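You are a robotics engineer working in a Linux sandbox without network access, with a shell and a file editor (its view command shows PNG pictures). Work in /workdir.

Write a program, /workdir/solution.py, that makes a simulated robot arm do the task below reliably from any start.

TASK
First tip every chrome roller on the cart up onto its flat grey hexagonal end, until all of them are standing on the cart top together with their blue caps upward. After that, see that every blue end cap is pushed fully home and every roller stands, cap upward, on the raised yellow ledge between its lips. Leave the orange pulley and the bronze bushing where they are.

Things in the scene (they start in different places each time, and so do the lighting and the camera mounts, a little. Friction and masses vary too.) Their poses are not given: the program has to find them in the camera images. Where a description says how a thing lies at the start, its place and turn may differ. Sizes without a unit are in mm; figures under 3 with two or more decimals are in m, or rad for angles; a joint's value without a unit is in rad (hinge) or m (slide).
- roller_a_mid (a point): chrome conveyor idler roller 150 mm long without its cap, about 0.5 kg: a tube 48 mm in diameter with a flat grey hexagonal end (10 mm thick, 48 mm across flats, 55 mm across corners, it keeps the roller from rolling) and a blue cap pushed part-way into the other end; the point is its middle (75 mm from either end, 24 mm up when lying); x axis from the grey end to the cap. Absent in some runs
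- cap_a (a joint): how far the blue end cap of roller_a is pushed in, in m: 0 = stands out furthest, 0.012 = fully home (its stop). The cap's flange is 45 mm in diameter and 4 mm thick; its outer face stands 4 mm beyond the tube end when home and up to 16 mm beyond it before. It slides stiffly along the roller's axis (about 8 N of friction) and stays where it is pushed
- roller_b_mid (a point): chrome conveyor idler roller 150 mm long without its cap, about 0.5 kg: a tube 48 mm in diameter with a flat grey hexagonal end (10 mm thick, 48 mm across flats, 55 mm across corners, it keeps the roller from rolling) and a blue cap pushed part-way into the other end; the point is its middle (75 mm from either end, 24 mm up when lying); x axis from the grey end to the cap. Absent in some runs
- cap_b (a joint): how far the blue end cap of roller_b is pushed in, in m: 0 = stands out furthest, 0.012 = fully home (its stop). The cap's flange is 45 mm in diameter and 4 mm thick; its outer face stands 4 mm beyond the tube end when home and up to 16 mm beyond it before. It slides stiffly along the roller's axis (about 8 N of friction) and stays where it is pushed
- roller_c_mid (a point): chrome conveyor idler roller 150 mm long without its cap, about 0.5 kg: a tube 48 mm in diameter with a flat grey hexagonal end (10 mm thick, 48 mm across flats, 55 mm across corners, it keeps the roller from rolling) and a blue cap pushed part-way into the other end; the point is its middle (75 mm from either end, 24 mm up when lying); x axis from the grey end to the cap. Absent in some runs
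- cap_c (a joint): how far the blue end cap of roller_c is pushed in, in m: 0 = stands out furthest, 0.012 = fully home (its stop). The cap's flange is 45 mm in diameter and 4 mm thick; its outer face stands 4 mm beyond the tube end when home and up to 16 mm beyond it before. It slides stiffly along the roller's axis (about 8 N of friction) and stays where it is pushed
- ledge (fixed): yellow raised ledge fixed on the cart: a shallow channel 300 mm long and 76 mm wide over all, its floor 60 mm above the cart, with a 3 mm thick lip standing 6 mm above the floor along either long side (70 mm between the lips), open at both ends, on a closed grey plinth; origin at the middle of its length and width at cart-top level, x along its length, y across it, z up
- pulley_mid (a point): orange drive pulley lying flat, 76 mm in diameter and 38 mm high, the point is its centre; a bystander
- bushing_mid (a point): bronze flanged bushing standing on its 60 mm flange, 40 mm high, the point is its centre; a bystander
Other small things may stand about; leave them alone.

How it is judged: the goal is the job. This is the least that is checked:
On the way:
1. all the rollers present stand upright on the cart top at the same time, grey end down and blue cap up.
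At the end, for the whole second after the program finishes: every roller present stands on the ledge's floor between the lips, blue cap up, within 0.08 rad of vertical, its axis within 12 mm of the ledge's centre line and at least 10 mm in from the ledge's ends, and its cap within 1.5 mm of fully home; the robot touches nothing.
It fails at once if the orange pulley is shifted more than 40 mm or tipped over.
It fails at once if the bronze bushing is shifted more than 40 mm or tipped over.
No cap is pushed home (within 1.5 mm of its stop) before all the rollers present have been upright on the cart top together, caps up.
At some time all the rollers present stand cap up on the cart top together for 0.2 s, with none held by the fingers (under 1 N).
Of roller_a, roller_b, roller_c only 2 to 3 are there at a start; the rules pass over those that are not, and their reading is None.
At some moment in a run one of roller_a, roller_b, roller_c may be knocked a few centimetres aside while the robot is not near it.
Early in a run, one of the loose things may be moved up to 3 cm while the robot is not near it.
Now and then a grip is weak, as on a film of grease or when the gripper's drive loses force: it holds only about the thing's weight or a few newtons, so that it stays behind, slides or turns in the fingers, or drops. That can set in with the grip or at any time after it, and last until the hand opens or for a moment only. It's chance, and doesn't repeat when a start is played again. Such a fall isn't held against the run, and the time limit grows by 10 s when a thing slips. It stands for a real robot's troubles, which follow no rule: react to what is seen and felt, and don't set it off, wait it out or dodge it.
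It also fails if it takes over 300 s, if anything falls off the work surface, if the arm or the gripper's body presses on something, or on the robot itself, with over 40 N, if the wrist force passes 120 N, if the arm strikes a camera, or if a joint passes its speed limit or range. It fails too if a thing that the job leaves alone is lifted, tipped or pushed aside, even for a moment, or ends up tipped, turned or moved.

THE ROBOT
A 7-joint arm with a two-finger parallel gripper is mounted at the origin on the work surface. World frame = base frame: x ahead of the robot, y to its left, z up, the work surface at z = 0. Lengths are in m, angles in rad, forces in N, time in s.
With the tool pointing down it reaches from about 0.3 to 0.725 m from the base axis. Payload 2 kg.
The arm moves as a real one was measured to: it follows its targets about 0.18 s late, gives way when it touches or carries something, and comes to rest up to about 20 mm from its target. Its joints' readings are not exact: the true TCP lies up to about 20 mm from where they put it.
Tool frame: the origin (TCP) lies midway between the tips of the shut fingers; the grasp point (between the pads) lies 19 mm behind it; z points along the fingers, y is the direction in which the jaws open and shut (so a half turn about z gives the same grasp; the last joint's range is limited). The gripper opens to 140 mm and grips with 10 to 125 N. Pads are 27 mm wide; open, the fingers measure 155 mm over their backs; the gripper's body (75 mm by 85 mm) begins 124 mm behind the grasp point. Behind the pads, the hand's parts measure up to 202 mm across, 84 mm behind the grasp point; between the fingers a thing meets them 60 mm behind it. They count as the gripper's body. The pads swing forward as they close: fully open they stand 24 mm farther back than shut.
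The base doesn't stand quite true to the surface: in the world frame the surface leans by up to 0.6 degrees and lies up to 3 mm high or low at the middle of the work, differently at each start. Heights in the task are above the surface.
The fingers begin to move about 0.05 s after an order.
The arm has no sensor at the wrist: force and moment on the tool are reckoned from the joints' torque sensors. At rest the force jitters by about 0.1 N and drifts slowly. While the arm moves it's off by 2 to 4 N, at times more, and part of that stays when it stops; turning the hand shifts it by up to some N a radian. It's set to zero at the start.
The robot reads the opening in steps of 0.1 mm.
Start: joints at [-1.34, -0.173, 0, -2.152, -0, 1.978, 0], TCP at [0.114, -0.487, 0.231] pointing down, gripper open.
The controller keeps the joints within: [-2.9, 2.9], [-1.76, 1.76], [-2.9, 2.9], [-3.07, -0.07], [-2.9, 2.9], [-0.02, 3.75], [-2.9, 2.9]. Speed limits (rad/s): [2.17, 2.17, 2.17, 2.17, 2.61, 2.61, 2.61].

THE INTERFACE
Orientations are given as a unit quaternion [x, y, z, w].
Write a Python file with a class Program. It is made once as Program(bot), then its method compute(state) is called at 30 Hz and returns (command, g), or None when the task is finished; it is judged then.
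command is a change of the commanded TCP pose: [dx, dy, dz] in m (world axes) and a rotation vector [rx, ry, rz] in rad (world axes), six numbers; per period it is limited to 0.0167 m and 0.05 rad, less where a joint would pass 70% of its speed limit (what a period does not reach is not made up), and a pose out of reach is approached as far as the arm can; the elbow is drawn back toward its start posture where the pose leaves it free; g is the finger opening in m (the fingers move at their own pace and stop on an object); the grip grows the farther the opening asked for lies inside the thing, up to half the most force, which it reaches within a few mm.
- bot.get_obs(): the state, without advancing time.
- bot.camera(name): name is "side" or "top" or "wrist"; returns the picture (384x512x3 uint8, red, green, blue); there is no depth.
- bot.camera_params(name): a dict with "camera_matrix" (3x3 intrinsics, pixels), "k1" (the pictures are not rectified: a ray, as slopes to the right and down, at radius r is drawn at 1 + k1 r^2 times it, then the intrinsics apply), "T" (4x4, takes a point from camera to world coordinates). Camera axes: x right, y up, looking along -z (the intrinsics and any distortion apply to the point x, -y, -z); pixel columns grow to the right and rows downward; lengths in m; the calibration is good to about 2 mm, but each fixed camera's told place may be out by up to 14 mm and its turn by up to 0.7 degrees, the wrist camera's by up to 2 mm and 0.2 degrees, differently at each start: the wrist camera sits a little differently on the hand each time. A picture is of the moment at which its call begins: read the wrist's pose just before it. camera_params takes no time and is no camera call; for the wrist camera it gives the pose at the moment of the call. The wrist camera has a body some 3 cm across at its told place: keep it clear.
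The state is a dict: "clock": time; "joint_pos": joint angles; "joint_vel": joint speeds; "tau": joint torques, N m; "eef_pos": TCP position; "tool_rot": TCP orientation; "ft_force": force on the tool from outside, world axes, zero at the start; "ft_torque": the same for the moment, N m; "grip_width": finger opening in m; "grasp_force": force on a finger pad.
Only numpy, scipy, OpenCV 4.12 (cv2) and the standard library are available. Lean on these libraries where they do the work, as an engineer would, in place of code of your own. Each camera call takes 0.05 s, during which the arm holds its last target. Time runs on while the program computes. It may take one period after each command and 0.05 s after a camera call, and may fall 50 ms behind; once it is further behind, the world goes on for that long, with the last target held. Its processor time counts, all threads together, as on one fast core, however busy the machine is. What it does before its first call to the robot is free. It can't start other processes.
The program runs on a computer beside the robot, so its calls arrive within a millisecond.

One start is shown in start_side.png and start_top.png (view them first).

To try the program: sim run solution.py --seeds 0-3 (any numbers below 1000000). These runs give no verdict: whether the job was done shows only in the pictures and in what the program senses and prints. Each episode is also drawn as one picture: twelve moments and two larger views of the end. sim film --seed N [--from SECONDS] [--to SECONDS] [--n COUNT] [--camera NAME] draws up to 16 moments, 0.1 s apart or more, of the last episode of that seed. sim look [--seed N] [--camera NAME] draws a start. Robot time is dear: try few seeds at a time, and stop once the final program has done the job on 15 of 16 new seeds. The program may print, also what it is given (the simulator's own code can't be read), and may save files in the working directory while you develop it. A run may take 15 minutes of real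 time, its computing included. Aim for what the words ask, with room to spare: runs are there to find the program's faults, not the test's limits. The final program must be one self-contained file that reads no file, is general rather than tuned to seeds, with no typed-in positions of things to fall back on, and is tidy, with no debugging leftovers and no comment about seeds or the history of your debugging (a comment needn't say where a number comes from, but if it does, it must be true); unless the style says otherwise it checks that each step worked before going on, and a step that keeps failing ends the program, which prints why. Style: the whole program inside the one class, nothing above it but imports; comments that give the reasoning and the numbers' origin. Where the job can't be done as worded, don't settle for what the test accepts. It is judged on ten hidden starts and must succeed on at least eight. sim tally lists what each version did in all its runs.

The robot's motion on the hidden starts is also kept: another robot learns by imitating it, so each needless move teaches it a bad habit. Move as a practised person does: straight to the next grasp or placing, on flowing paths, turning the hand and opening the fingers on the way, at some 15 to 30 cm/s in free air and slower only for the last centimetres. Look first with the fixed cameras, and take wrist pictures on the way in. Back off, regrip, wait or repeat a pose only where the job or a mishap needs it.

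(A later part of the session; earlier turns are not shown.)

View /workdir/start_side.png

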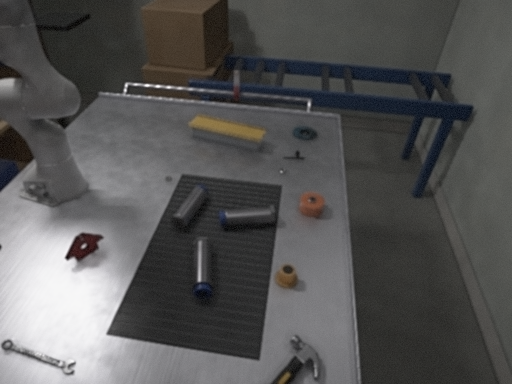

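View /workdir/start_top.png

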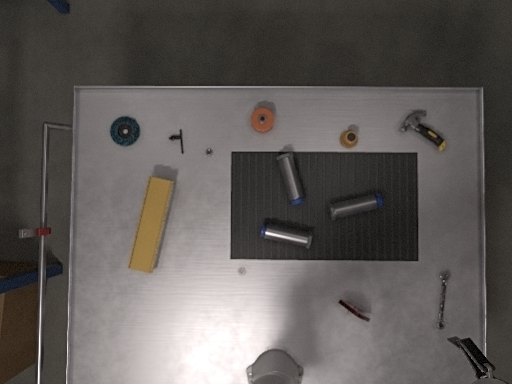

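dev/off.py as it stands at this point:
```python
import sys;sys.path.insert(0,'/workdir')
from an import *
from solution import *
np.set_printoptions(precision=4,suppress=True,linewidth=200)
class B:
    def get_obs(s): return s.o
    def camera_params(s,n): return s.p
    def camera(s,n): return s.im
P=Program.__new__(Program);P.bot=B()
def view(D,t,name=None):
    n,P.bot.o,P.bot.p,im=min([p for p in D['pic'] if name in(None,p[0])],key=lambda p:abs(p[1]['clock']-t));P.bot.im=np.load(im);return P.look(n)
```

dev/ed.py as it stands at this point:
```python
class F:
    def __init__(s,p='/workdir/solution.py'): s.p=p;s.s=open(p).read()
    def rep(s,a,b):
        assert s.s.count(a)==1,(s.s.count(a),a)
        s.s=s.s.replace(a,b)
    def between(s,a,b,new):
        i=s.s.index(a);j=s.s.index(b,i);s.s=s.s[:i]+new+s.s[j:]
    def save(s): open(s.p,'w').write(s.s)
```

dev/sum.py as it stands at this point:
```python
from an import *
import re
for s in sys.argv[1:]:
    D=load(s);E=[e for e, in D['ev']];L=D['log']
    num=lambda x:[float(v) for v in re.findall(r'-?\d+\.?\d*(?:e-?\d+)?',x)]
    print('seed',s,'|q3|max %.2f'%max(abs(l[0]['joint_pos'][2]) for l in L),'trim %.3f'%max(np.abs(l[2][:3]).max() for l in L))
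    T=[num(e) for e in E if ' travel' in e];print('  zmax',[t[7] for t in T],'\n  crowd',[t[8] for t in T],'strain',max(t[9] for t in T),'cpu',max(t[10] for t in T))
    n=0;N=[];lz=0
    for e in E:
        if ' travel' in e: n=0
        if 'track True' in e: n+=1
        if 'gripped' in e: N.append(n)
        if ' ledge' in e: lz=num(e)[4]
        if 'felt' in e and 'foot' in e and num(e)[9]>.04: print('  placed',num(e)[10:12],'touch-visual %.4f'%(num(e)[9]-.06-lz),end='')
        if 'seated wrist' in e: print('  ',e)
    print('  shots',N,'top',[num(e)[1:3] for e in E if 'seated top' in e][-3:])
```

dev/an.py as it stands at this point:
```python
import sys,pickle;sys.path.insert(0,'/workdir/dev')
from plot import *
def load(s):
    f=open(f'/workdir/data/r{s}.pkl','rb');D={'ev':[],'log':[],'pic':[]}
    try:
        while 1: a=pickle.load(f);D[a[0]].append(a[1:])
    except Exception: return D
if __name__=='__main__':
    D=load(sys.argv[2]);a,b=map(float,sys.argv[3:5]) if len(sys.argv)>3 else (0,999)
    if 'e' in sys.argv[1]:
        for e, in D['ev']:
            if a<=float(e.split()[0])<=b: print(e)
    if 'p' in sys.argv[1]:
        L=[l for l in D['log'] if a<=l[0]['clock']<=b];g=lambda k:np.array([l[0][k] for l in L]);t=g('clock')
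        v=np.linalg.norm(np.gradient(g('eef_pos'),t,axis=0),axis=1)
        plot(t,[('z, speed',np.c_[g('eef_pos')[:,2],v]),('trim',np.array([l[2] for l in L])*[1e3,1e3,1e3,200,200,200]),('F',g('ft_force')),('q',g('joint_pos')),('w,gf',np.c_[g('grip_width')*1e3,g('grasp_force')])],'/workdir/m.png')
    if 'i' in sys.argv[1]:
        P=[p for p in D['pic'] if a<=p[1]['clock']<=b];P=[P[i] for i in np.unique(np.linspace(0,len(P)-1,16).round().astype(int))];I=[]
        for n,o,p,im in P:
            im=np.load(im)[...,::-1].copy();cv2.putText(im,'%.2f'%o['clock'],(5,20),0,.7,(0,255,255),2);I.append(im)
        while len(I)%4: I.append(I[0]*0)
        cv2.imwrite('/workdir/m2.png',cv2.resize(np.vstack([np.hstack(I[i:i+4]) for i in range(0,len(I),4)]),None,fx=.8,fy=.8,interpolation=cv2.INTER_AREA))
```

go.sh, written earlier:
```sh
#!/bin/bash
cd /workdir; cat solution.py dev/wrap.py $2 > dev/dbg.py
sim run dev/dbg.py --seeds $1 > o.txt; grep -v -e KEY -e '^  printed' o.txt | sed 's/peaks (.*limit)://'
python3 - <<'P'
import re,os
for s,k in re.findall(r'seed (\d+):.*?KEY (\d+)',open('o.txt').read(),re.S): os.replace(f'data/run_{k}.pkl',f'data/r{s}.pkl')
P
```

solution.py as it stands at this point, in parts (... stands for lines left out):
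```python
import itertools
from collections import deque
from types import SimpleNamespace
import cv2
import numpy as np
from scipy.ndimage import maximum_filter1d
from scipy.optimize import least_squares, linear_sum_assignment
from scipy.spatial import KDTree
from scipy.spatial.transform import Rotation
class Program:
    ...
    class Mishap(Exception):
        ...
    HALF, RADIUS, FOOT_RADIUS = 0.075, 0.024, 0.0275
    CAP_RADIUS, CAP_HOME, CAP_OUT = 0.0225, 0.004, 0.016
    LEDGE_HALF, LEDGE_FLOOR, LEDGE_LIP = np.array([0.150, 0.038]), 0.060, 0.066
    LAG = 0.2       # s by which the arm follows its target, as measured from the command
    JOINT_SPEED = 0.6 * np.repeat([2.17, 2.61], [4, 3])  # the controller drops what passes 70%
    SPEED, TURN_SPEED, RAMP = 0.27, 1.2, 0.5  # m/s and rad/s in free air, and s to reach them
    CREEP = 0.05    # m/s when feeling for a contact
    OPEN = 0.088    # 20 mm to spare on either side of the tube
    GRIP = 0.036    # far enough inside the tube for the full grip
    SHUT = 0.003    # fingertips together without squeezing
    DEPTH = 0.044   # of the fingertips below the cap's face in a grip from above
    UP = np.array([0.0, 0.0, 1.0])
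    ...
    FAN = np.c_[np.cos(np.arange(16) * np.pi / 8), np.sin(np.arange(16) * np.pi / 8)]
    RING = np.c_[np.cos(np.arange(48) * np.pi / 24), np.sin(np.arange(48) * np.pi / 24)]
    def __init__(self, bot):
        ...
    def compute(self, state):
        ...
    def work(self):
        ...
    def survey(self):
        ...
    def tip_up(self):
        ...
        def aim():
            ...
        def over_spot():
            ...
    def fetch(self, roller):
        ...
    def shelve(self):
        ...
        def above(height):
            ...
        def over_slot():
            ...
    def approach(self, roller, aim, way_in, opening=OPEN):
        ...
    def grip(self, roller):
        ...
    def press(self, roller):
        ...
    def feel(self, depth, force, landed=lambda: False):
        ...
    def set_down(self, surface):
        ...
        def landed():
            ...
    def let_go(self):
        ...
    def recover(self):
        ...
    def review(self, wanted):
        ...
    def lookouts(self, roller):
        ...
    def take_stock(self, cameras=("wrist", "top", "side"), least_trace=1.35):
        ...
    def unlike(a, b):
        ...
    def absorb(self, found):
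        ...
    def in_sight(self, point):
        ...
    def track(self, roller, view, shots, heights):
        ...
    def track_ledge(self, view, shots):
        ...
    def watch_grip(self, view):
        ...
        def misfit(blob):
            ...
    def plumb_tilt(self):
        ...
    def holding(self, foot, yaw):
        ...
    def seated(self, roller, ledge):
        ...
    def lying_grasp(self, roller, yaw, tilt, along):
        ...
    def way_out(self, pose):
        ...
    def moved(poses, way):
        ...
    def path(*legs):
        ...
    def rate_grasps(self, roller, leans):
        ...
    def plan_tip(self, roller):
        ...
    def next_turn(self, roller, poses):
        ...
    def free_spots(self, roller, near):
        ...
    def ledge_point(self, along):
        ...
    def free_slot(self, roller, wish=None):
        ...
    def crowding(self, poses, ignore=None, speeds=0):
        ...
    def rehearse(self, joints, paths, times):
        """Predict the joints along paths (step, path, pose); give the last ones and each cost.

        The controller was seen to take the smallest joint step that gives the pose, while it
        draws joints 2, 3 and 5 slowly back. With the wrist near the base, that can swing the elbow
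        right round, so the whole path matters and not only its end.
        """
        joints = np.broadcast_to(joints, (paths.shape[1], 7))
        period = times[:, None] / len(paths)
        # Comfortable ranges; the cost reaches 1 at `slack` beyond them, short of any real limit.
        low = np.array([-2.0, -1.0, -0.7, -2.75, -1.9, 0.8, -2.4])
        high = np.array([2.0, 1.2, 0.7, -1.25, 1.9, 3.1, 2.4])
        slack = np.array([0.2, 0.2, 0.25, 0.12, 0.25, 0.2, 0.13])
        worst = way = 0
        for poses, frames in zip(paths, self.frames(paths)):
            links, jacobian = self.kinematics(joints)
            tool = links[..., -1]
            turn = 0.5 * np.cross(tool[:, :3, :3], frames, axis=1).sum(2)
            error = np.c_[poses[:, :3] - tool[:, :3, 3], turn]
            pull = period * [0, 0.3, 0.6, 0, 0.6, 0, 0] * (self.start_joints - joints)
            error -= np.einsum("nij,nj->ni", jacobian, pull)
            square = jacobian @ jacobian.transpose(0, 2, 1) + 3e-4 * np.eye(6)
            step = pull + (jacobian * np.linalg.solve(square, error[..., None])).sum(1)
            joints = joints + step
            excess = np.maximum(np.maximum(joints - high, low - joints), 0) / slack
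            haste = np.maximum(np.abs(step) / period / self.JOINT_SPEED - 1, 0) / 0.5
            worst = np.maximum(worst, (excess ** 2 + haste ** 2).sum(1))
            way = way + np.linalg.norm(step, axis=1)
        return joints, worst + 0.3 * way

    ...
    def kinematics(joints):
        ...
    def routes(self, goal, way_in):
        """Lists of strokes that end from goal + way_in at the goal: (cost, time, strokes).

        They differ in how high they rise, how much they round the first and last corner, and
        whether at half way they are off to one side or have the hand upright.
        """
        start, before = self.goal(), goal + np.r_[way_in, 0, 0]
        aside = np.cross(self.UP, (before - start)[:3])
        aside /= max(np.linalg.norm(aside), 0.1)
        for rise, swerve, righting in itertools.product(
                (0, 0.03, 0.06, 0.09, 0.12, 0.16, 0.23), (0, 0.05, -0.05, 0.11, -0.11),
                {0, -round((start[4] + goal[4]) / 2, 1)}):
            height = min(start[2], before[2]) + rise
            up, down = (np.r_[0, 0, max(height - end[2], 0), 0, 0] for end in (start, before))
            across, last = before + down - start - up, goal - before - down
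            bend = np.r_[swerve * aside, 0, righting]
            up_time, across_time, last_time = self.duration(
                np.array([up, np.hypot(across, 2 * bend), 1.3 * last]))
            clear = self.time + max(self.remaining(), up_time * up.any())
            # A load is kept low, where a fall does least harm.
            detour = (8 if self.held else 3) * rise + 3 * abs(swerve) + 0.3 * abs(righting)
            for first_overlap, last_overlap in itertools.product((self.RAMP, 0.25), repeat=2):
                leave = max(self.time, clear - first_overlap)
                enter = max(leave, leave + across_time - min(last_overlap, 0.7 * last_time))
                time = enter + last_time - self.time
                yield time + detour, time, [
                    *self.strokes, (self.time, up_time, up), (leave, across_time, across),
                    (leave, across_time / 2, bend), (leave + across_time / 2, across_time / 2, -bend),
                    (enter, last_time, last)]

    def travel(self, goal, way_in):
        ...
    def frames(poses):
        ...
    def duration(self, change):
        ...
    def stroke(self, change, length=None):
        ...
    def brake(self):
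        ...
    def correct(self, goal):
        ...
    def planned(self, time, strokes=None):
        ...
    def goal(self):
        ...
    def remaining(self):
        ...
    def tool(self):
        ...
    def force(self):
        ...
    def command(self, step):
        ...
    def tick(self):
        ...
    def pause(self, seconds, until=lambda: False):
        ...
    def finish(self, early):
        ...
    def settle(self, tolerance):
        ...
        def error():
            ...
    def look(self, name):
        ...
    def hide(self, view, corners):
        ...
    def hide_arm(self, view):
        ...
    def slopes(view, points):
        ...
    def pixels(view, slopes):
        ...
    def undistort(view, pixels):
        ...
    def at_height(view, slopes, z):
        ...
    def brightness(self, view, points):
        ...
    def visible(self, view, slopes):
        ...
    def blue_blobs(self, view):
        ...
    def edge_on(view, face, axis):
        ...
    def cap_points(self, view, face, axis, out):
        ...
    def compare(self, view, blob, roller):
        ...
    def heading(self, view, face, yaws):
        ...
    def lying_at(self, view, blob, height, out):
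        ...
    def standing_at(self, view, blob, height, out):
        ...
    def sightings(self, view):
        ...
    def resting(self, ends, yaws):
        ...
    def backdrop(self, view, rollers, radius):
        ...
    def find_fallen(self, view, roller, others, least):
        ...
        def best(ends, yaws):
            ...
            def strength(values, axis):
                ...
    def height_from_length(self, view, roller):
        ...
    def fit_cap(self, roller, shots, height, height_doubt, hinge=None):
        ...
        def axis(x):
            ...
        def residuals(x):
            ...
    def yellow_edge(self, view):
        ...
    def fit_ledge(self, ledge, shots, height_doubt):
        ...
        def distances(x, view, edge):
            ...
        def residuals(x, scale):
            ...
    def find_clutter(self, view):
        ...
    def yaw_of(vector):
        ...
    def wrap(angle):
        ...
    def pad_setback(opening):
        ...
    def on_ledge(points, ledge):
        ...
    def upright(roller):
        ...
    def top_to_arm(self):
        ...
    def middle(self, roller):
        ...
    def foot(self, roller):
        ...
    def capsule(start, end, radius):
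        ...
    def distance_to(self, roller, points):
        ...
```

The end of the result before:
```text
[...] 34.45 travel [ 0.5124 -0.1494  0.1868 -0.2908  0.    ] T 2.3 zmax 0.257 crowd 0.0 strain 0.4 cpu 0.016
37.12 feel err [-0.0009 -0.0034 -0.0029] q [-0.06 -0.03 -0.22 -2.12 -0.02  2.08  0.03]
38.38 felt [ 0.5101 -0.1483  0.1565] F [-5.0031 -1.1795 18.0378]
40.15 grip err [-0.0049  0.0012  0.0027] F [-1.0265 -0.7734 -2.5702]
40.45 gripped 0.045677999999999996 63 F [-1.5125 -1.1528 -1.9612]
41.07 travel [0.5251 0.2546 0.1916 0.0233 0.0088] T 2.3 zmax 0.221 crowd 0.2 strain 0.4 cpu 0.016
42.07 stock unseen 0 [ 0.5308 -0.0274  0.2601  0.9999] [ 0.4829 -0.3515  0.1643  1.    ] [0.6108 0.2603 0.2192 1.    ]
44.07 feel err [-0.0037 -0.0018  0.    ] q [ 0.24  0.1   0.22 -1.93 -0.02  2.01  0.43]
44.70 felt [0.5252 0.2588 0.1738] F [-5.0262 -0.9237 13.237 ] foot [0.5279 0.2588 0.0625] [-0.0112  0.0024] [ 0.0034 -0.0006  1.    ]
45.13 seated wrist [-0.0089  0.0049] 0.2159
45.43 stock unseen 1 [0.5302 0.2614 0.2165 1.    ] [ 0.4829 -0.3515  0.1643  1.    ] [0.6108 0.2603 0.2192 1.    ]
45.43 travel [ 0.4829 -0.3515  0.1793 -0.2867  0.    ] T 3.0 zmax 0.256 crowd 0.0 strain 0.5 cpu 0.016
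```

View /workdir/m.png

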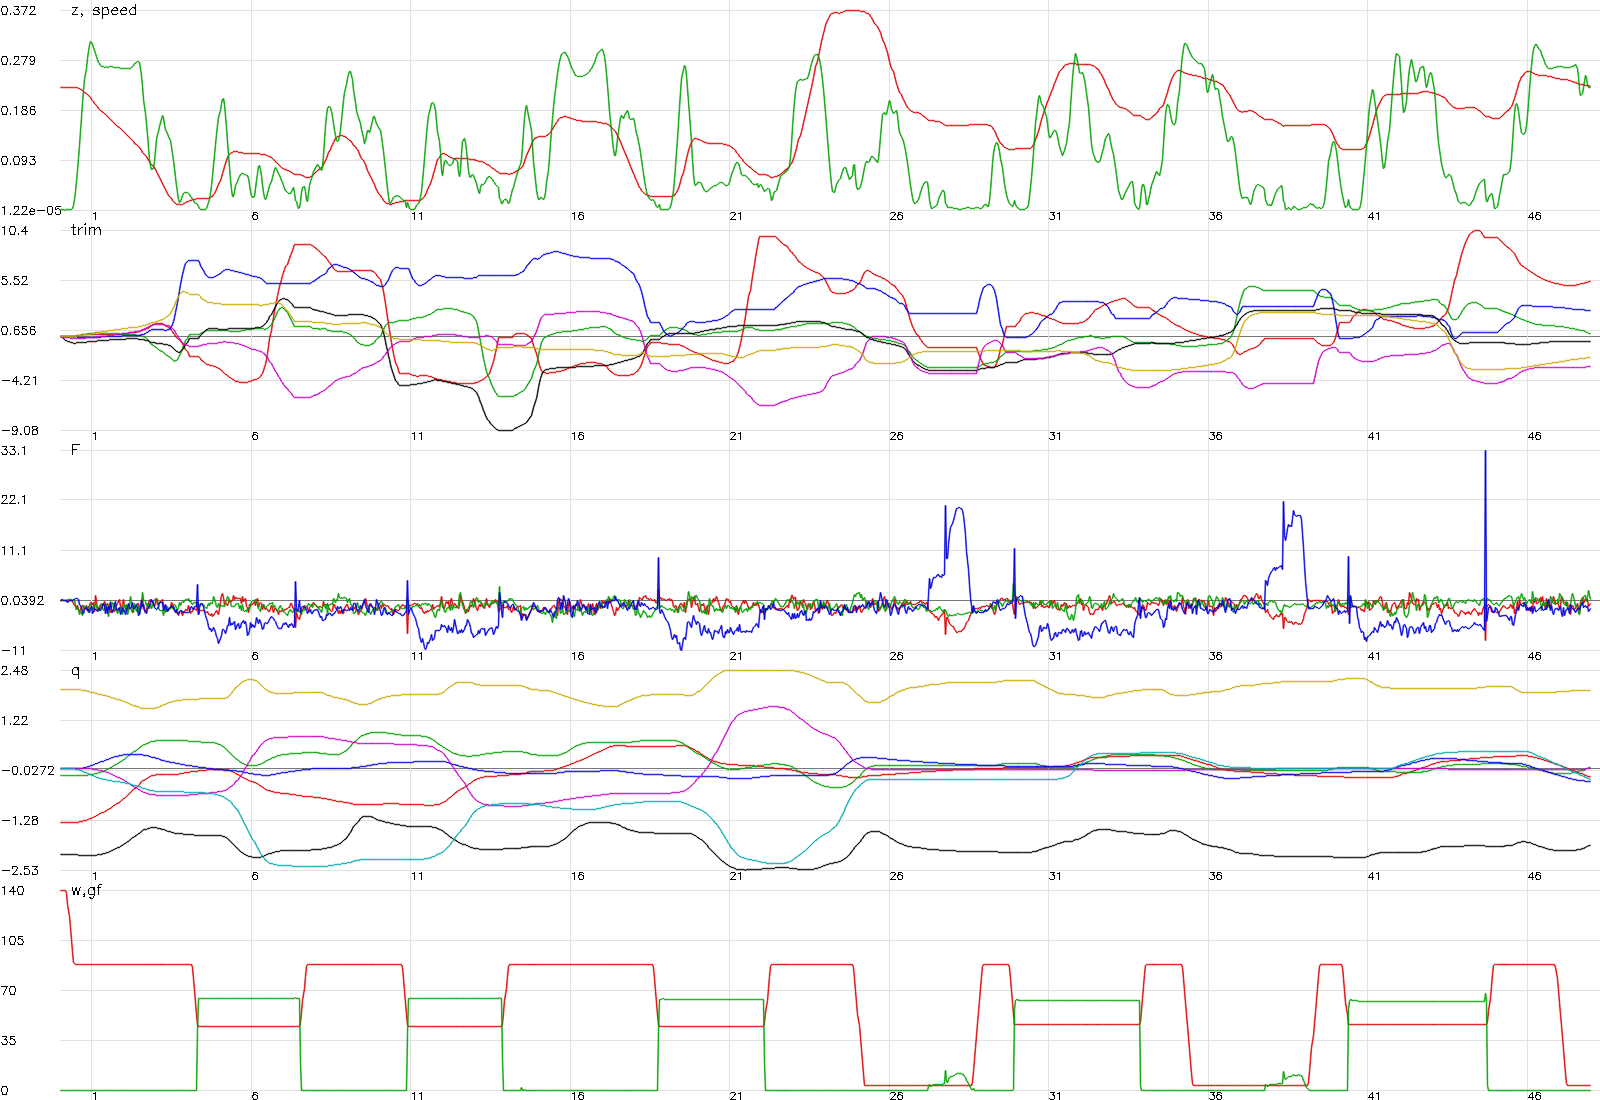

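```bash
cd /workdir/dev && cat > t4.py <<'E'
from off import *
D=load(3);view(D,0,'top');P.rollers=[];P.floor=0;P.bare_cart=None;P.held=None;P.survey()
for r,f in zip(P.rollers,([0.5042,-0.1487,0.1632],[0.4829,-0.3515,0.1643],[0.5586,0.0596,0.1604])): r.face=np.array(f);r.axis=P.UP
L=lambda t:min(D['log'],key=lambda l:abs(l[0]['clock']-t))
for t in (22.03,22.2,22.3,22.4,22.68): print(t,L(t)[1],L(t)[0]['eef_pos'])
P.state=L(22.68)[0];P.origin=L(22.23)[1];P.time=0;P.strokes=[];P.stroke(.7*P.way_out(P.origin),.8);P.time=.4
g=np.array([0.5586,0.0596,0.1754,0.3582,0]);w=P.frames(g)@[.02,0,-.045]
R=sorted(P.routes(g,w),key=lambda r:r[0]);costs,times,batch=zip(*R)
paths=np.stack([P.planned(P.time+np.linspace(0,t,31)[1:],s) for t,s in zip(times,batch)],1)
sp=np.linalg.norm(np.gradient(paths,axis=0)*[1,1,0,.08,.08],axis=2)*30/times
c=P.crowding(paths.reshape(-1,5),speeds=sp).reshape(30,-1);_,st=P.rehearse(P.state['joint_pos'],paths,np.array(times))
tot=costs+st+c.max(0)+3*c.mean(0)
for i in np.argsort(tot)[:12]: print(round(tot[i],2),round(costs[i],2),st[i].round(2),paths[:,i,2].max().round(3),c[:12,i].round(1))
E
python3 t4.py
```

```text
22.03 [ 0.5681  0.063   0.0505  0.8727 -0.7971] [0.5615 0.0632 0.0662]
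22.2 [ 0.568   0.0628  0.0655  0.8727 -0.7971] [0.567  0.0631 0.0635]
22.3 [ 0.5665  0.061   0.0701  0.8727 -0.7971] [0.568  0.0626 0.0605]
22.4 [ 0.5631  0.057   0.0781  0.8727 -0.7971] [0.5701 0.0619 0.0617]
22.68 [ 0.552   0.0437  0.1048  0.8727 -0.7971] [0.5739 0.0515 0.0708]
Traceback (most recent call last):
  File "/workdir/dev/t4.py", line 11, in <module>
    c=P.crowding(paths.reshape(-1,5),speeds=sp).reshape(30,-1);_,st=P.rehearse(P.state['joint_pos'],paths,np.array(times))
                                                                    ~~~~~~~~~~^^^^^^^^^^^^^^^^^^^^^^^^^^^^^^^^^^^^^^^^^^^^
  File "/workdir/solution.py", line 722, in rehearse
    pull = period * [0, 0.3, 0.6, 0, 0.6, 0, 0] * (self.start_joints - joints)
                                                   ^^^^^^^^^^^^^^^^^
AttributeError: 'Program' object has no attribute 'start_joints'
```

```bash
cd /workdir/dev && sed -i "s/^P.state=L/P.start_joints=np.array(L(0)[0]['joint_pos']);P.state=L/" t4.py && python3 t4.py
```

```text
22.03 [ 0.5681  0.063   0.0505  0.8727 -0.7971] [0.5615 0.0632 0.0662]
22.2 [ 0.568   0.0628  0.0655  0.8727 -0.7971] [0.567  0.0631 0.0635]
22.3 [ 0.5665  0.061   0.0701  0.8727 -0.7971] [0.568  0.0626 0.0605]
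22.4 [ 0.5631  0.057   0.0781  0.8727 -0.7971] [0.5701 0.0619 0.0617]
22.68 [ 0.552   0.0437  0.1048  0.8727 -0.7971] [0.5739 0.0515 0.0708]
5.9 4.01 1.89 0.368 [0. 0. 0. 0. 0. 0. 0. 0. 0. 0. 0. 0.]
5.94 4.26 1.68 0.368 [0. 0. 0. 0. 0. 0. 0. 0. 0. 0. 0. 0.]
5.94 3.46 2.48 0.298 [0. 0. 0. 0. 0. 0. 0. 0. 0. 0. 0. 0.]
5.97 4.01 1.96 0.368 [0. 0. 0. 0. 0. 0. 0. 0. 0. 0. 0. 0.]
6.04 3.82 2.22 0.298 [0. 0. 0. 0. 0. 0. 0. 0. 0. 0. 0. 0.]
6.04 4.16 1.88 0.368 [0. 0. 0. 0. 0. 0. 0. 0. 0. 0. 0. 0.]
6.07 4.41 1.66 0.368 [0. 0. 0. 0. 0. 0. 0. 0. 0. 0. 0. 0.]
6.07 3.61 2.46 0.298 [0. 0. 0. 0. 0. 0. 0. 0. 0. 0. 0. 0.]
6.07 4.16 1.91 0.368 [0. 0. 0. 0. 0. 0. 0. 0. 0. 0. 0. 0.]
6.08 3.76 2.32 0.368 [0. 0. 0. 0. 0. 0. 0. 0. 0. 0. 0. 0.]
6.1 4.16 1.94 0.368 [0. 0. 0. 0. 0. 0. 0. 0. 0. 0. 0. 0.]
6.11 4.41 1.7 0.368 [0. 0. 0. 0. 0. 0. 0. 0. 0. 0. 0. 0.]
```

```bash
cd /workdir/dev && python3 - <<'E'
from ed import F
f=F()
f.rep("detour = (8 if self.held else 3) * rise +","detour = (10 if self.held else 7) * rise +")
f.rep("self.JOINT_SPEED - 1, 0) / 0.5","self.JOINT_SPEED - 1, 0) / 0.65")
f.save()
E
python3 t4.py | tail -12; cd ..; dev/go.sh 9; dev/go.sh 17-20; python3 dev/sum.py 9 17 18 19 20
```

```text
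6.01 3.48 2.54 0.258 [0. 0. 0. 0. 0. 0. 0. 0. 0. 0. 0. 0.]
6.03 4.1 1.93 0.298 [0. 0. 0. 0. 0. 0. 0. 0. 0. 0. 0. 0.]
6.14 3.63 2.51 0.258 [0. 0. 0. 0. 0. 0. 0. 0. 0. 0. 0. 0.]
6.16 4.25 1.91 0.298 [0. 0. 0. 0. 0. 0. 0. 0. 0. 0. 0. 0.]
6.16 3.85 2.31 0.298 [0. 0. 0. 0. 0. 0. 0. 0. 0. 0. 0. 0.]
6.16 3.84 2.32 0.258 [0. 0. 0. 0. 0. 0. 0. 0. 0. 0. 0. 0.]
6.19 3.63 2.56 0.258 [0. 0. 0. 0. 0. 0. 0. 0. 0. 0. 0. 0.]
6.2 4.25 1.95 0.298 [0. 0. 0. 0. 0. 0. 0. 0. 0. 0. 0. 0.]
6.22 3.85 2.37 0.298 [0. 0. 0. 0. 0. 0. 0. 0. 0. 0. 0. 0.]
6.23 3.33 2.9 0.228 [0. 0. 0. 0. 0. 0. 0. 0. 0. 0. 0. 0.]
6.23 3.59 2.64 0.258 [0. 0. 0. 0. 0. 0. 0. 0. 0. 0. 0. 0.]
6.24 3.59 2.65 0.258 [0. 0. 0. 0. 0. 0. 0. 0. 0. 0. 0. 0.]
seed 9: ran (73.92 s, 0.38 s of it while the program computed)
   {'wrist_N': 24.71, 'joint_speed': 0.63}
    53.4 fallen? True
    Done: 3 rollers stand on the ledge with their caps home
seed 9 drawn, picture: /workdir/pics/film_42_9.png
1 run
seed 17: ran (63.47 s, 0.07 s of it while the program computed)
   {'wrist_N': 23.66, 'joint_speed': 0.62}
    4.4 s: the roller slipped out of the fingers; trying again
    Done: 3 rollers stand on the ledge with their caps home
seed 18: ran (61.26 s, 0.24 s of it while the program computed)
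   {'wrist_N': 24.37, 'joint_speed': 0.65}
    Done: 3 rollers stand on the ledge with their caps home
seed 19: ran (48.77 s, 0.05 s of it while the program computed)
   {'wrist_N': 24.56, 'joint_speed': 0.56}
    13.9 s: the fingers did not close on the tube; trying again
    Done: 2 rollers stand on the ledge with their caps home
seed 20: ran (39.54 s, 0.06 s of it while the program computed)
   {'wrist_N': 23.68, 'joint_speed': 0.62}
    Done: 2 rollers stand on the ledge with their caps home
seed 17 drawn, picture: /workdir/pics/film_46_17.png
seed 18 drawn, picture: /workdir/pics/film_46_18.png
seed 19 drawn, picture: /workdir/pics/film_46_19.png
seed 20 drawn, picture: /workdir/pics/film_46_20.png
4 run
seed 9 |q3|max 0.51 trim 0.011
  zmax [0.229, 0.095, 0.144, 0.096, 0.214, 0.136, 0.228, 0.218, 0.256, 0.222, 0.259, 0.22, 0.259, 0.106, 0.204, 0.217] 
  crowd [0.0, 0.0, 0.0, 0.0, 0.0, 0.0, 0.0, 0.2, 0.0, 0.2, 0.0, 0.2, 0.0, 0.0, 0.0, 0.2] strain 8.9 cpu 0.121
  placed [0.0711, 0.0021] touch-visual 0.0006   33.33 seated wrist [0.0733 0.0028] 0.2146
  placed [-0.0092, 0.0032] touch-visual 0.0020   44.83 seated wrist [-0.0082  0.0035] 0.216
  placed [-0.0971, 0.0045] touch-visual 0.0057   56.39 seated wrist [-0.0971  0.0029] 0.2196
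  placed [0.0622, -0.0002] touch-visual -0.0038   71.65 seated wrist [0.0631 0.0022] 0.2103
  shots [6, 6, 4, 4, 4, 4, 2, 6] top [[-0.0081, 0.0016], [-0.0975, 0.0013], [-0.0985, 0.0008]]
seed 17 |q3|max 0.76 trim 0.009
  zmax [0.229, 0.103, 0.127, 0.101, 0.145, 0.135, 0.194, 0.126, 0.227, 0.219, 0.266, 0.224, 0.262, 0.223, 0.25] 
  crowd [0.0, 0.0, 0.0, 0.0, 0.1, 0.0, 0.0, 4.6, 0.0, 0.2, 0.0, 0.2, 0.0, 0.2, 0.2] strain 3.9 cpu 0.098
  placed [0.0709, 0.0026] touch-visual 0.0031   38.58 seated wrist [0.072  0.0094] 0.2171
  placed [-0.0152, -0.001] touch-visual 0.0025   49.10 seated wrist [-0.0161 -0.0019] 0.2165
  placed [0.0105, -0.0029] touch-visual 0.0052   61.20 seated wrist [ 0.0083 -0.0028] 0.2191
  shots [4, 4, 5, 6, 5, 4, 4] top [[0.0751, 0.008], [-0.0587, 0.0012], [0.0752, 0.0079]]
seed 18 |q3|max 1.14 trim 0.014
  zmax [0.229, 0.104, 0.146, 0.105, 0.147, 0.114, 0.23, 0.217, 0.262, 0.228, 0.261, 0.226] 
  crowd [0.0, 0.0, 0.0, 0.0, 0.1, 0.0, 3.2, 0.2, 0.0, 0.2, 0.0, 0.2] strain 8.2 cpu 0.124
  placed [0.0703, 0.0009] touch-visual -0.0011   34.31 seated wrist [0.0707 0.0038] 0.2129
  placed [-0.0097, 0.0018] touch-visual -0.0001   46.21 seated wrist [-0.0108 -0.0011] 0.2139
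  placed [-0.0902, 0.0027] touch-visual 0.0004   58.99 seated wrist [-0.0936 -0.0041] 0.2144
  shots [6, 3, 4, 2, 4, 4] top [[0.0799, 0.0022], [-0.004, -0.0009], [0.0804, 0.0022]]
seed 19 |q3|max 0.68 trim 0.010
  zmax [0.229, 0.106, 0.107, 0.102, 0.11, 0.215, 0.217, 0.259, 0.221] 
  crowd [0.0, 0.0, 0.0, 0.0, 0.0, 0.0, 0.2, 0.1, 0.2] strain 1.3 cpu 0.088
  placed [-0.0128, 0.0051] touch-visual 0.0021   33.03 seated wrist [-0.0098  0.0076] 0.2161
  placed [-0.0932, 0.0056] touch-visual 0.0035   46.50 seated wrist [-0.094  0.004] 0.2174
  shots [5, 5, 5, 4] top [[-0.0075, 0.0098], [-0.0074, 0.0093]]
seed 20 |q3|max 0.62 trim 0.010
  zmax [0.229, 0.101, 0.126, 0.126, 0.226, 0.219, 0.259, 0.225] 
  crowd [0.0, 0.0, 0.0, 0.0, 0.0, 0.2, 0.0, 0.2] strain 1.9 cpu 0.094
  placed [-0.01, -0.0025] touch-visual -0.0040   25.36 seated wrist [-0.0113 -0.0065] 0.21
  placed [-0.0918, 0.0023] touch-visual -0.0037   37.26 seated wrist [-0.09   -0.0018] 0.2103
  shots [6, 3, 6, 4] top [[-0.0075, -0.0054]]
```

```bash
cd /workdir && python3 dev/an.py ei 17 49 64 | cut -c1-190; python3 dev/an.py e 19 9 17 | cut -c1-190;  python3 dev/an.py e 19 33 47 | cut -c1-190; python3 dev/an.py e 17 19 28 | cut -c1-190;python3 dev/an.py e 18 14 27 | cut -c1-190
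```

View /workdir/m2.png

```text
49.10   track True [0.6178 0.1817 0.2211] 0.0 0.004 floor 0.0052 [] 16
49.10 seated wrist [-0.0161 -0.0019] 0.2165
49.40 stock unseen 0 [ 0.5269 -0.3236  0.1704  1.    ] [0.6178 0.1817 0.2226 1.    ] [0.7079 0.1849 0.2192 1.    ]
49.40 travel [ 0.5269 -0.3236  0.1854  0.2352  0.    ] T 2.6 zmax 0.262 crowd 0.0 strain 0.5 cpu 0.019
51.07   track True [ 0.5255 -0.3275  0.173 ] 0.0 0.016 floor 0.0052 [] 16
51.32   track True [ 0.525  -0.3278  0.1731] 0.0 0.016 floor 0.0052 [] 16
51.53   track True [ 0.5244 -0.328   0.1733] 0.0 0.016 floor 0.0052 [] 16
51.72   track True [ 0.5242 -0.3284  0.1726] 0.0 0.016 floor 0.0052 [] 16
52.27 feel err [-0.0007 -0.0038  0.0021] q [-0.38  0.23 -0.2  -1.77  0.04  1.98 -0.8 ]
53.60 felt [ 0.5256 -0.3289  0.159 ] F [-3.5132  0.7589 19.3832]
55.37 grip err [-0.0008  0.0037 -0.0014] F [-1.3528 -1.5831  1.0089]
55.67 gripped 0.045815999999999996 65 F [-2.0296  0.3235  3.8323]
55.67   held [ 0.0012 -0.002  -0.0446] [ 0.0017 -0.     -1.    ] 
56.28   held [ 0.0012 -0.0012 -0.0445] [ 0.0017 -0.     -1.    ] 
56.28 travel [ 0.5381  0.1888  0.1936 -0.0789 -0.0017] T 2.6 zmax 0.223 crowd 0.2 strain 0.5 cpu 0.020
56.80   held [ 0.0012 -0.0018 -0.0446] [ 0.0017 -0.     -1.    ] 
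57.38 seated top [-0.0587  0.0012] 0.214
57.38 seated top [0.0752 0.0079] 0.214
57.47 stock unseen 0 [ 0.5387 -0.1425  0.2629  0.9997] [0.5755 0.1875 0.2191 1.    ] [0.7095 0.1852 0.2191 1.    ]
57.47 travel [ 0.6377  0.1803  0.1935 -0.0789 -0.0017] T 2.3 zmax 0.250 crowd 0.2 strain 0.5 cpu 0.036
58.57   held [ 0.0012 -0.0006 -0.0431] [ 0.0017 -0.     -1.    ] 
58.57   ledge 1 [ 0.6364  0.1779  0.0077 -0.0723]
58.95   held [ 0.0012 -0.0002 -0.0427] [ 0.0017 -0.     -1.    ] 
58.95   ledge 2 [ 0.6352  0.1828  0.0005 -0.0718]
59.27   held [ 0.0012 -0.0002 -0.0427] [ 0.0017 -0.     -1.    ] 
59.27   ledge 3 [ 0.6347  0.1823  0.0025 -0.0764]
59.58   held [ 0.0012 -0.0002 -0.0427] [ 0.0017 -0.     -1.    ] 
59.58   ledge 4 [ 0.6344  0.1826  0.0032 -0.078 ]
60.20 feel err [-0.0001 -0.0019 -0.0028] q [ 0.14  0.38  0.17 -1.55 -0.07  1.91  0.39]
60.77 felt [0.6427 0.1801 0.1796] F [-1.6435 -1.8831  1.1572] foot [0.6446 0.1789 0.0684] [ 0.0105 -0.0029] [-0.0073  0.0118  0.9999]
61.20   track True [0.6424 0.1792 0.2214] 0.0 0.004 floor 0.0051 [] 16
61.20 seated wrist [ 0.0083 -0.0028] 0.2191
61.42 stock unseen 0 [0.6424 0.1792 0.2224 1.    ] [0.5755 0.1875 0.2191 1.    ] [0.7095 0.1852 0.2191 1.    ]
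10.33   track False [ 0.4233 -0.3741  0.024 ] 0.84 0.016 floor 0.0101 [] 
10.68   track False [ 0.4233 -0.3741  0.024 ] 0.84 0.016 floor 0.0101 [] 
10.93   track False [ 0.4233 -0.3741  0.024 ] 0.84 0.016 floor 0.0101 [] 
11.15   track True [ 0.413  -0.3807  0.0292] 1.88 0.0139 floor 0.0101 [] 16
11.33   track True [ 0.4128 -0.3805  0.0286] 1.88 0.0138 floor 0.0101 [] 16
12.88 grip err [-0.0028 -0.0011 -0.0024] F [-1.0621  1.4847 -1.5438]
13.95 RECOVER
15.37 stock unseen 0 [ 0.5563 -0.3802  0.0286  0.    ] [0.5874 0.0449 0.156  1.    ]
15.37 plan 5.876990318956768 [-1.9373 -0.7679  0.    ] [ 0.5245 -0.3431 -1.9373]
15.40 travel [ 0.5219 -0.47    0.0209 -1.9373 -0.7679] T 1.6 zmax 0.102 crowd 0.0 strain 0.6 cpu 0.018
15.47   track True [ 0.5497 -0.3769  0.0333] 1.2 0.0137 floor 0.0046 [] 16
15.85   track True [ 0.5537 -0.3792  0.0319] 1.22 0.0134 floor 0.0046 [] 16
16.17   track True [ 0.5563 -0.3796  0.0353] 1.19 0.0142 floor 0.0046 [] 16
16.45   track True [ 0.5578 -0.3817  0.0346] 1.19 0.0143 floor 0.0046 [] 16
16.67   track True [ 0.5573 -0.3832  0.0337] 1.19 0.0146 floor 0.0046 [] 16
16.85   track False [ 0.5573 -0.3832  0.0337] 1.19 0.0146 floor 0.0046 [] 16
33.03   track True [0.4202 0.4156 0.2164] 0.0 0.004 floor 0.0067 [] 16
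33.03 seated wrist [-0.0098  0.0076] 0.2161
33.25 stock unseen 0 [ 0.5093 -0.3491  0.1757  1.    ] [0.4202 0.4156 0.2206 1.    ]
33.25 travel [ 0.5093 -0.3491  0.1907 -0.3434  0.    ] T 3.6 zmax 0.259 crowd 0.1 strain 0.8 cpu 0.016
35.88   track True [ 0.5077 -0.358   0.1709] 0.0 0.0146 floor 0.0067 [] 16
36.13   track True [ 0.5067 -0.3572  0.1729] 0.0 0.0146 floor 0.0067 [] 16
36.38   track True [ 0.5054 -0.3568  0.1749] 0.0 0.0146 floor 0.0067 [] 16
36.57   track True [ 0.5045 -0.3567  0.1749] 0.0 0.0146 floor 0.0067 [] 16
37.05 feel err [ 0.0028 -0.0004  0.005 ] q [-0.24  0.24 -0.41 -1.75  0.11  1.96 -0.32]
38.48 felt [ 0.5103 -0.3568  0.1587] F [-3.0094  4.6625 17.8289]
40.08 grip err [-0.0033  0.003   0.0025] F [-0.2032  0.4312 -2.5589]
40.38 gripped 0.045815999999999996 64 F [ 0.4647  1.6817 -0.0567]
40.38   held [ 0.003   0.0002 -0.0443] [-0.0084 -0.     -1.    ] 
40.97   held [ 0.003   0.0001 -0.0446] [-0.0084 -0.     -1.    ] 
40.97 travel [ 0.3323  0.4292  0.192  -0.2387  0.0084] T 3.6 zmax 0.221 crowd 0.2 strain 0.8 cpu 0.016
41.95   held [ 0.003   0.0004 -0.0446] [-0.0084 -0.     -1.    ] 
42.57   held [ 0.003   0.0004 -0.0447] [-0.0084 -0.     -1.    ] 
43.15 seated top [-0.0075  0.0098] 0.2139
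43.23 stock unseen 0 [0.4106 0.099  0.2673 0.9998] [0.4226 0.417  0.2188 1.    ]
43.53   held [ 0.003   0.0006 -0.0445] [-0.0084 -0.     -1.    ] 
43.53   ledge 1 [ 0.4276  0.3987  0.0067 -0.2269]
43.88   held [ 0.003   0.0005 -0.0444] [-0.0084 -0.     -1.    ] 
43.88   ledge 2 [ 0.4269  0.4028  0.0076 -0.2323]
44.20   held [ 0.003   0.0005 -0.0442] [-0.0084 -0.     -1.    ] 
44.20   ledge 3 [ 0.4265  0.4071  0.0032 -0.2322]
44.55   held [ 0.003   0.0005 -0.0437] [-0.0084 -0.     -1.    ] 
44.55   ledge 4 [ 0.4267  0.4084  0.0027 -0.2255]
45.33 feel err [-0.0014 -0.0018 -0.0013] q [ 0.43 -0.01  0.48 -2.07  0.01  2.04  1.13]
46.07 felt [0.3339 0.4355 0.1765] F [-1.3265 -1.3523  2.9226] foot [0.3371 0.4347 0.0662] [-0.0932  0.0056] [-0.0003 -0.004   1.    ]
46.50   track True [0.336  0.4333 0.218 ] 0.0 0.004 floor 0.0048 [] 16
46.50 seated wrist [-0.094  0.004] 0.2174
46.63 seated top [-0.0074  0.0093] 0.2139
46.72 stock unseen 0 [0.336  0.4333 0.2202 1.    ] [0.4214 0.419  0.2188 1.    ]
19.03   track False [0.4694 0.0543 0.1701] 0.0 0.0122 floor 0.0022 [] 
19.25 stock unseen 0 [ 0.5269 -0.3236  0.1704  1.    ] [ 0.3983 -0.2814  0.0251  0.    ] [0.4694 0.0543 0.1701 1.    ]
19.25 plan 7.483410803423298 [-2.4435  0.7679  0.    ] [ 0.468  -0.1929 -1.3963]
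19.28 travel [ 0.4736 -0.2182  0.0175 -2.4435  0.7679] T 3.7 zmax 0.194 crowd 0.0 strain 1.2 cpu 0.048
21.38   track True [ 0.4034 -0.2705  0.0423] -2.44 0.0105 floor 0.0022 [0.0422] 16
21.77   track True [ 0.3986 -0.2734  0.034 ] -2.46 0.0116 floor 0.0022 [0.0262] 16
22.08   track True [ 0.3966 -0.2723  0.0284] -2.48 0.012 floor 0.0022 [0.0282] 16
22.33   track True [ 0.3964 -0.2713  0.0272] -2.46 0.0127 floor 0.0022 [0.0242] 16
22.55   track True [ 0.3971 -0.2708  0.0258] -2.44 0.0135 floor 0.0022 [0.0252] 16
22.73   track True [ 0.3979 -0.2699  0.0251] -2.46 0.0136 floor 0.0022 [0.0262] 16
23.48 grip err [-0.0017  0.0031 -0.0005] F [2.0347 0.9831 2.5069]
23.78 gripped 0.044711999999999995 64 F [ 1.8558 -0.4727  3.0215]
24.08 travel [ 0.4691 -0.1993  0.0909 -1.3963 -0.798 ] T 2.3 zmax 0.126 crowd 4.6 strain 1.0 cpu 0.069
26.22 feel err [ 0.0009 -0.0012  0.0205] q [-0.24 -0.03  0.23 -2.51 -1.08  2.25  2.22]
26.88 felt [ 0.4661 -0.2025  0.0774] F [1.2422 0.0877 3.0235] foot [ 0.4651 -0.1969  0.0096] [-0.1126 -0.4095] [-0.0016  0.0119  0.9999]
27.32   track False [ 0.4651 -0.1969  0.1731] 0.0 0.0136 floor 0.0011 [] 
27.62 stock unseen 0 [ 0.5269 -0.3236  0.1704  1.    ] [ 0.4651 -0.1969  0.1731  1.    ] [0.4615 0.0311 0.1682 1.    ]
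27.62 travel [ 0.4615  0.0311  0.1832 -0.4857  0.    ] T 2.6 zmax 0.227 crowd 0.0 strain 1.4 cpu 0.098
14.08 felt [ 0.6043 -0.0491  0.0769] F [ 2.0024 -2.8871 -0.0997] foot [ 0.6058 -0.0414  0.0065] [ 0.117  -0.3343] [0.004  0.0014 1.    ]
14.52   track True [ 0.5952 -0.04    0.1717] 0.0 0.016 floor 0.0052 [] 16
14.90   track True [ 0.5949 -0.0399  0.1719] 0.0 0.016 floor 0.0052 [] 16
15.38   track True [ 0.5981 -0.0407  0.1716] 0.0 0.016 floor 0.0052 [] 16
15.60 stock unseen 0 [ 0.6538 -0.295   0.0292  0.    ] [ 0.4337 -0.3981  0.1671  1.    ] [ 0.5981 -0.0407  0.1725  1.    ]
15.60 plan 19.66558190533658 [0.0873 0.3491 0.    ] [ 0.5332 -0.243   0.4363]
15.63 travel [ 0.5585 -0.3034  0.0164  0.0873  0.3491] T 2.6 zmax 0.147 crowd 0.1 strain 3.5 cpu 0.124
16.68   track True [ 0.6477 -0.2905  0.0344] 0.1 0.0105 floor 0.0052 [] 16
17.06   track False [ 0.6477 -0.2905  0.0344] 0.1 0.0105 floor 0.0052 [] 16
17.44   track False [ 0.6477 -0.2905  0.0344] 0.1 0.0105 floor 0.0052 [] 16
17.76   track True [ 0.6443 -0.2929  0.0427] 0.1 0.0085 floor 0.0052 [0.0432] 16
17.98   track True [ 0.6442 -0.2927  0.0417] 0.14 0.0082 floor 0.0052 [0.0412] 16
18.19   track True [ 0.644  -0.2919  0.041 ] 0.14 0.0083 floor 0.0052 [0.0402] 16
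18.68 grip err [ 0.0014 -0.0037  0.0006] F [-0.3566 -3.0164  0.4961]
18.98 gripped 0.04416 64 F [ 0.8195 -1.9073 -3.1087]
19.27 travel [ 0.5466 -0.2367  0.1095  0.4363 -1.2067] T 1.9 zmax 0.114 crowd 0.0 strain 4.6 cpu 0.121
19.92   held [ 0.0767 -0.     -0.0451] [ 0.9344  0.     -0.3562] 
20.70   held [ 0.0767 -0.     -0.0451] [ 0.9344  0.     -0.3562] 
21.45   held [ 0.0767 -0.     -0.0451] [ 0.9344  0.     -0.3562] 
21.63 feel err [-0.018   0.0016  0.0019] q [-0.7   0.17 -0.17 -2.45  1.56  2.1  -2.53]
22.57 felt [ 0.5446 -0.2343  0.0765] F [ 0.8765 -1.4445 -0.6391] foot [ 0.5313 -0.2405  0.006 ] [ 0.0847 -0.5444] [-0.0006 -0.0008  1.    ]
23.00   track False [ 0.5313 -0.2405  0.1643] 0.0 0.0083 floor 0.017 [] 
23.22 stock unseen 0 [ 0.5313 -0.2405  0.1643  1.    ] [ 0.4337 -0.3981  0.1671  1.    ] [ 0.5981 -0.0407  0.1725  1.    ]
23.22 travel [ 0.5981 -0.0407  0.1875 -0.2052  0.    ] T 2.2 zmax 0.230 crowd 3.2 strain 8.2 cpu 0.119
24.01   track False [ 0.5981 -0.0407  0.1725] 0.0 0.016 floor 0.017 [] 
24.69   track False [ 0.5981 -0.0407  0.1725] 0.0 0.016 floor 0.017 [] 
25.14   track False [ 0.5981 -0.0407  0.1725] 0.0 0.016 floor 0.017 [] 
25.52   track False [ 0.5981 -0.0407  0.1725] 0.0 0.016 floor 0.017 [] 
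25.91   track True [ 0.5988 -0.0464  0.1771] 0.0 0.016 floor 0.017 [] 12
26.09   track True [ 0.5992 -0.0467  0.1748] 0.0 0.016 floor 0.017 [] 15
26.61 feel err [ 0.0045 -0.0005  0.0017] q [-0.9   0.26  0.89 -1.83 -0.2   1.99  0.25]
```

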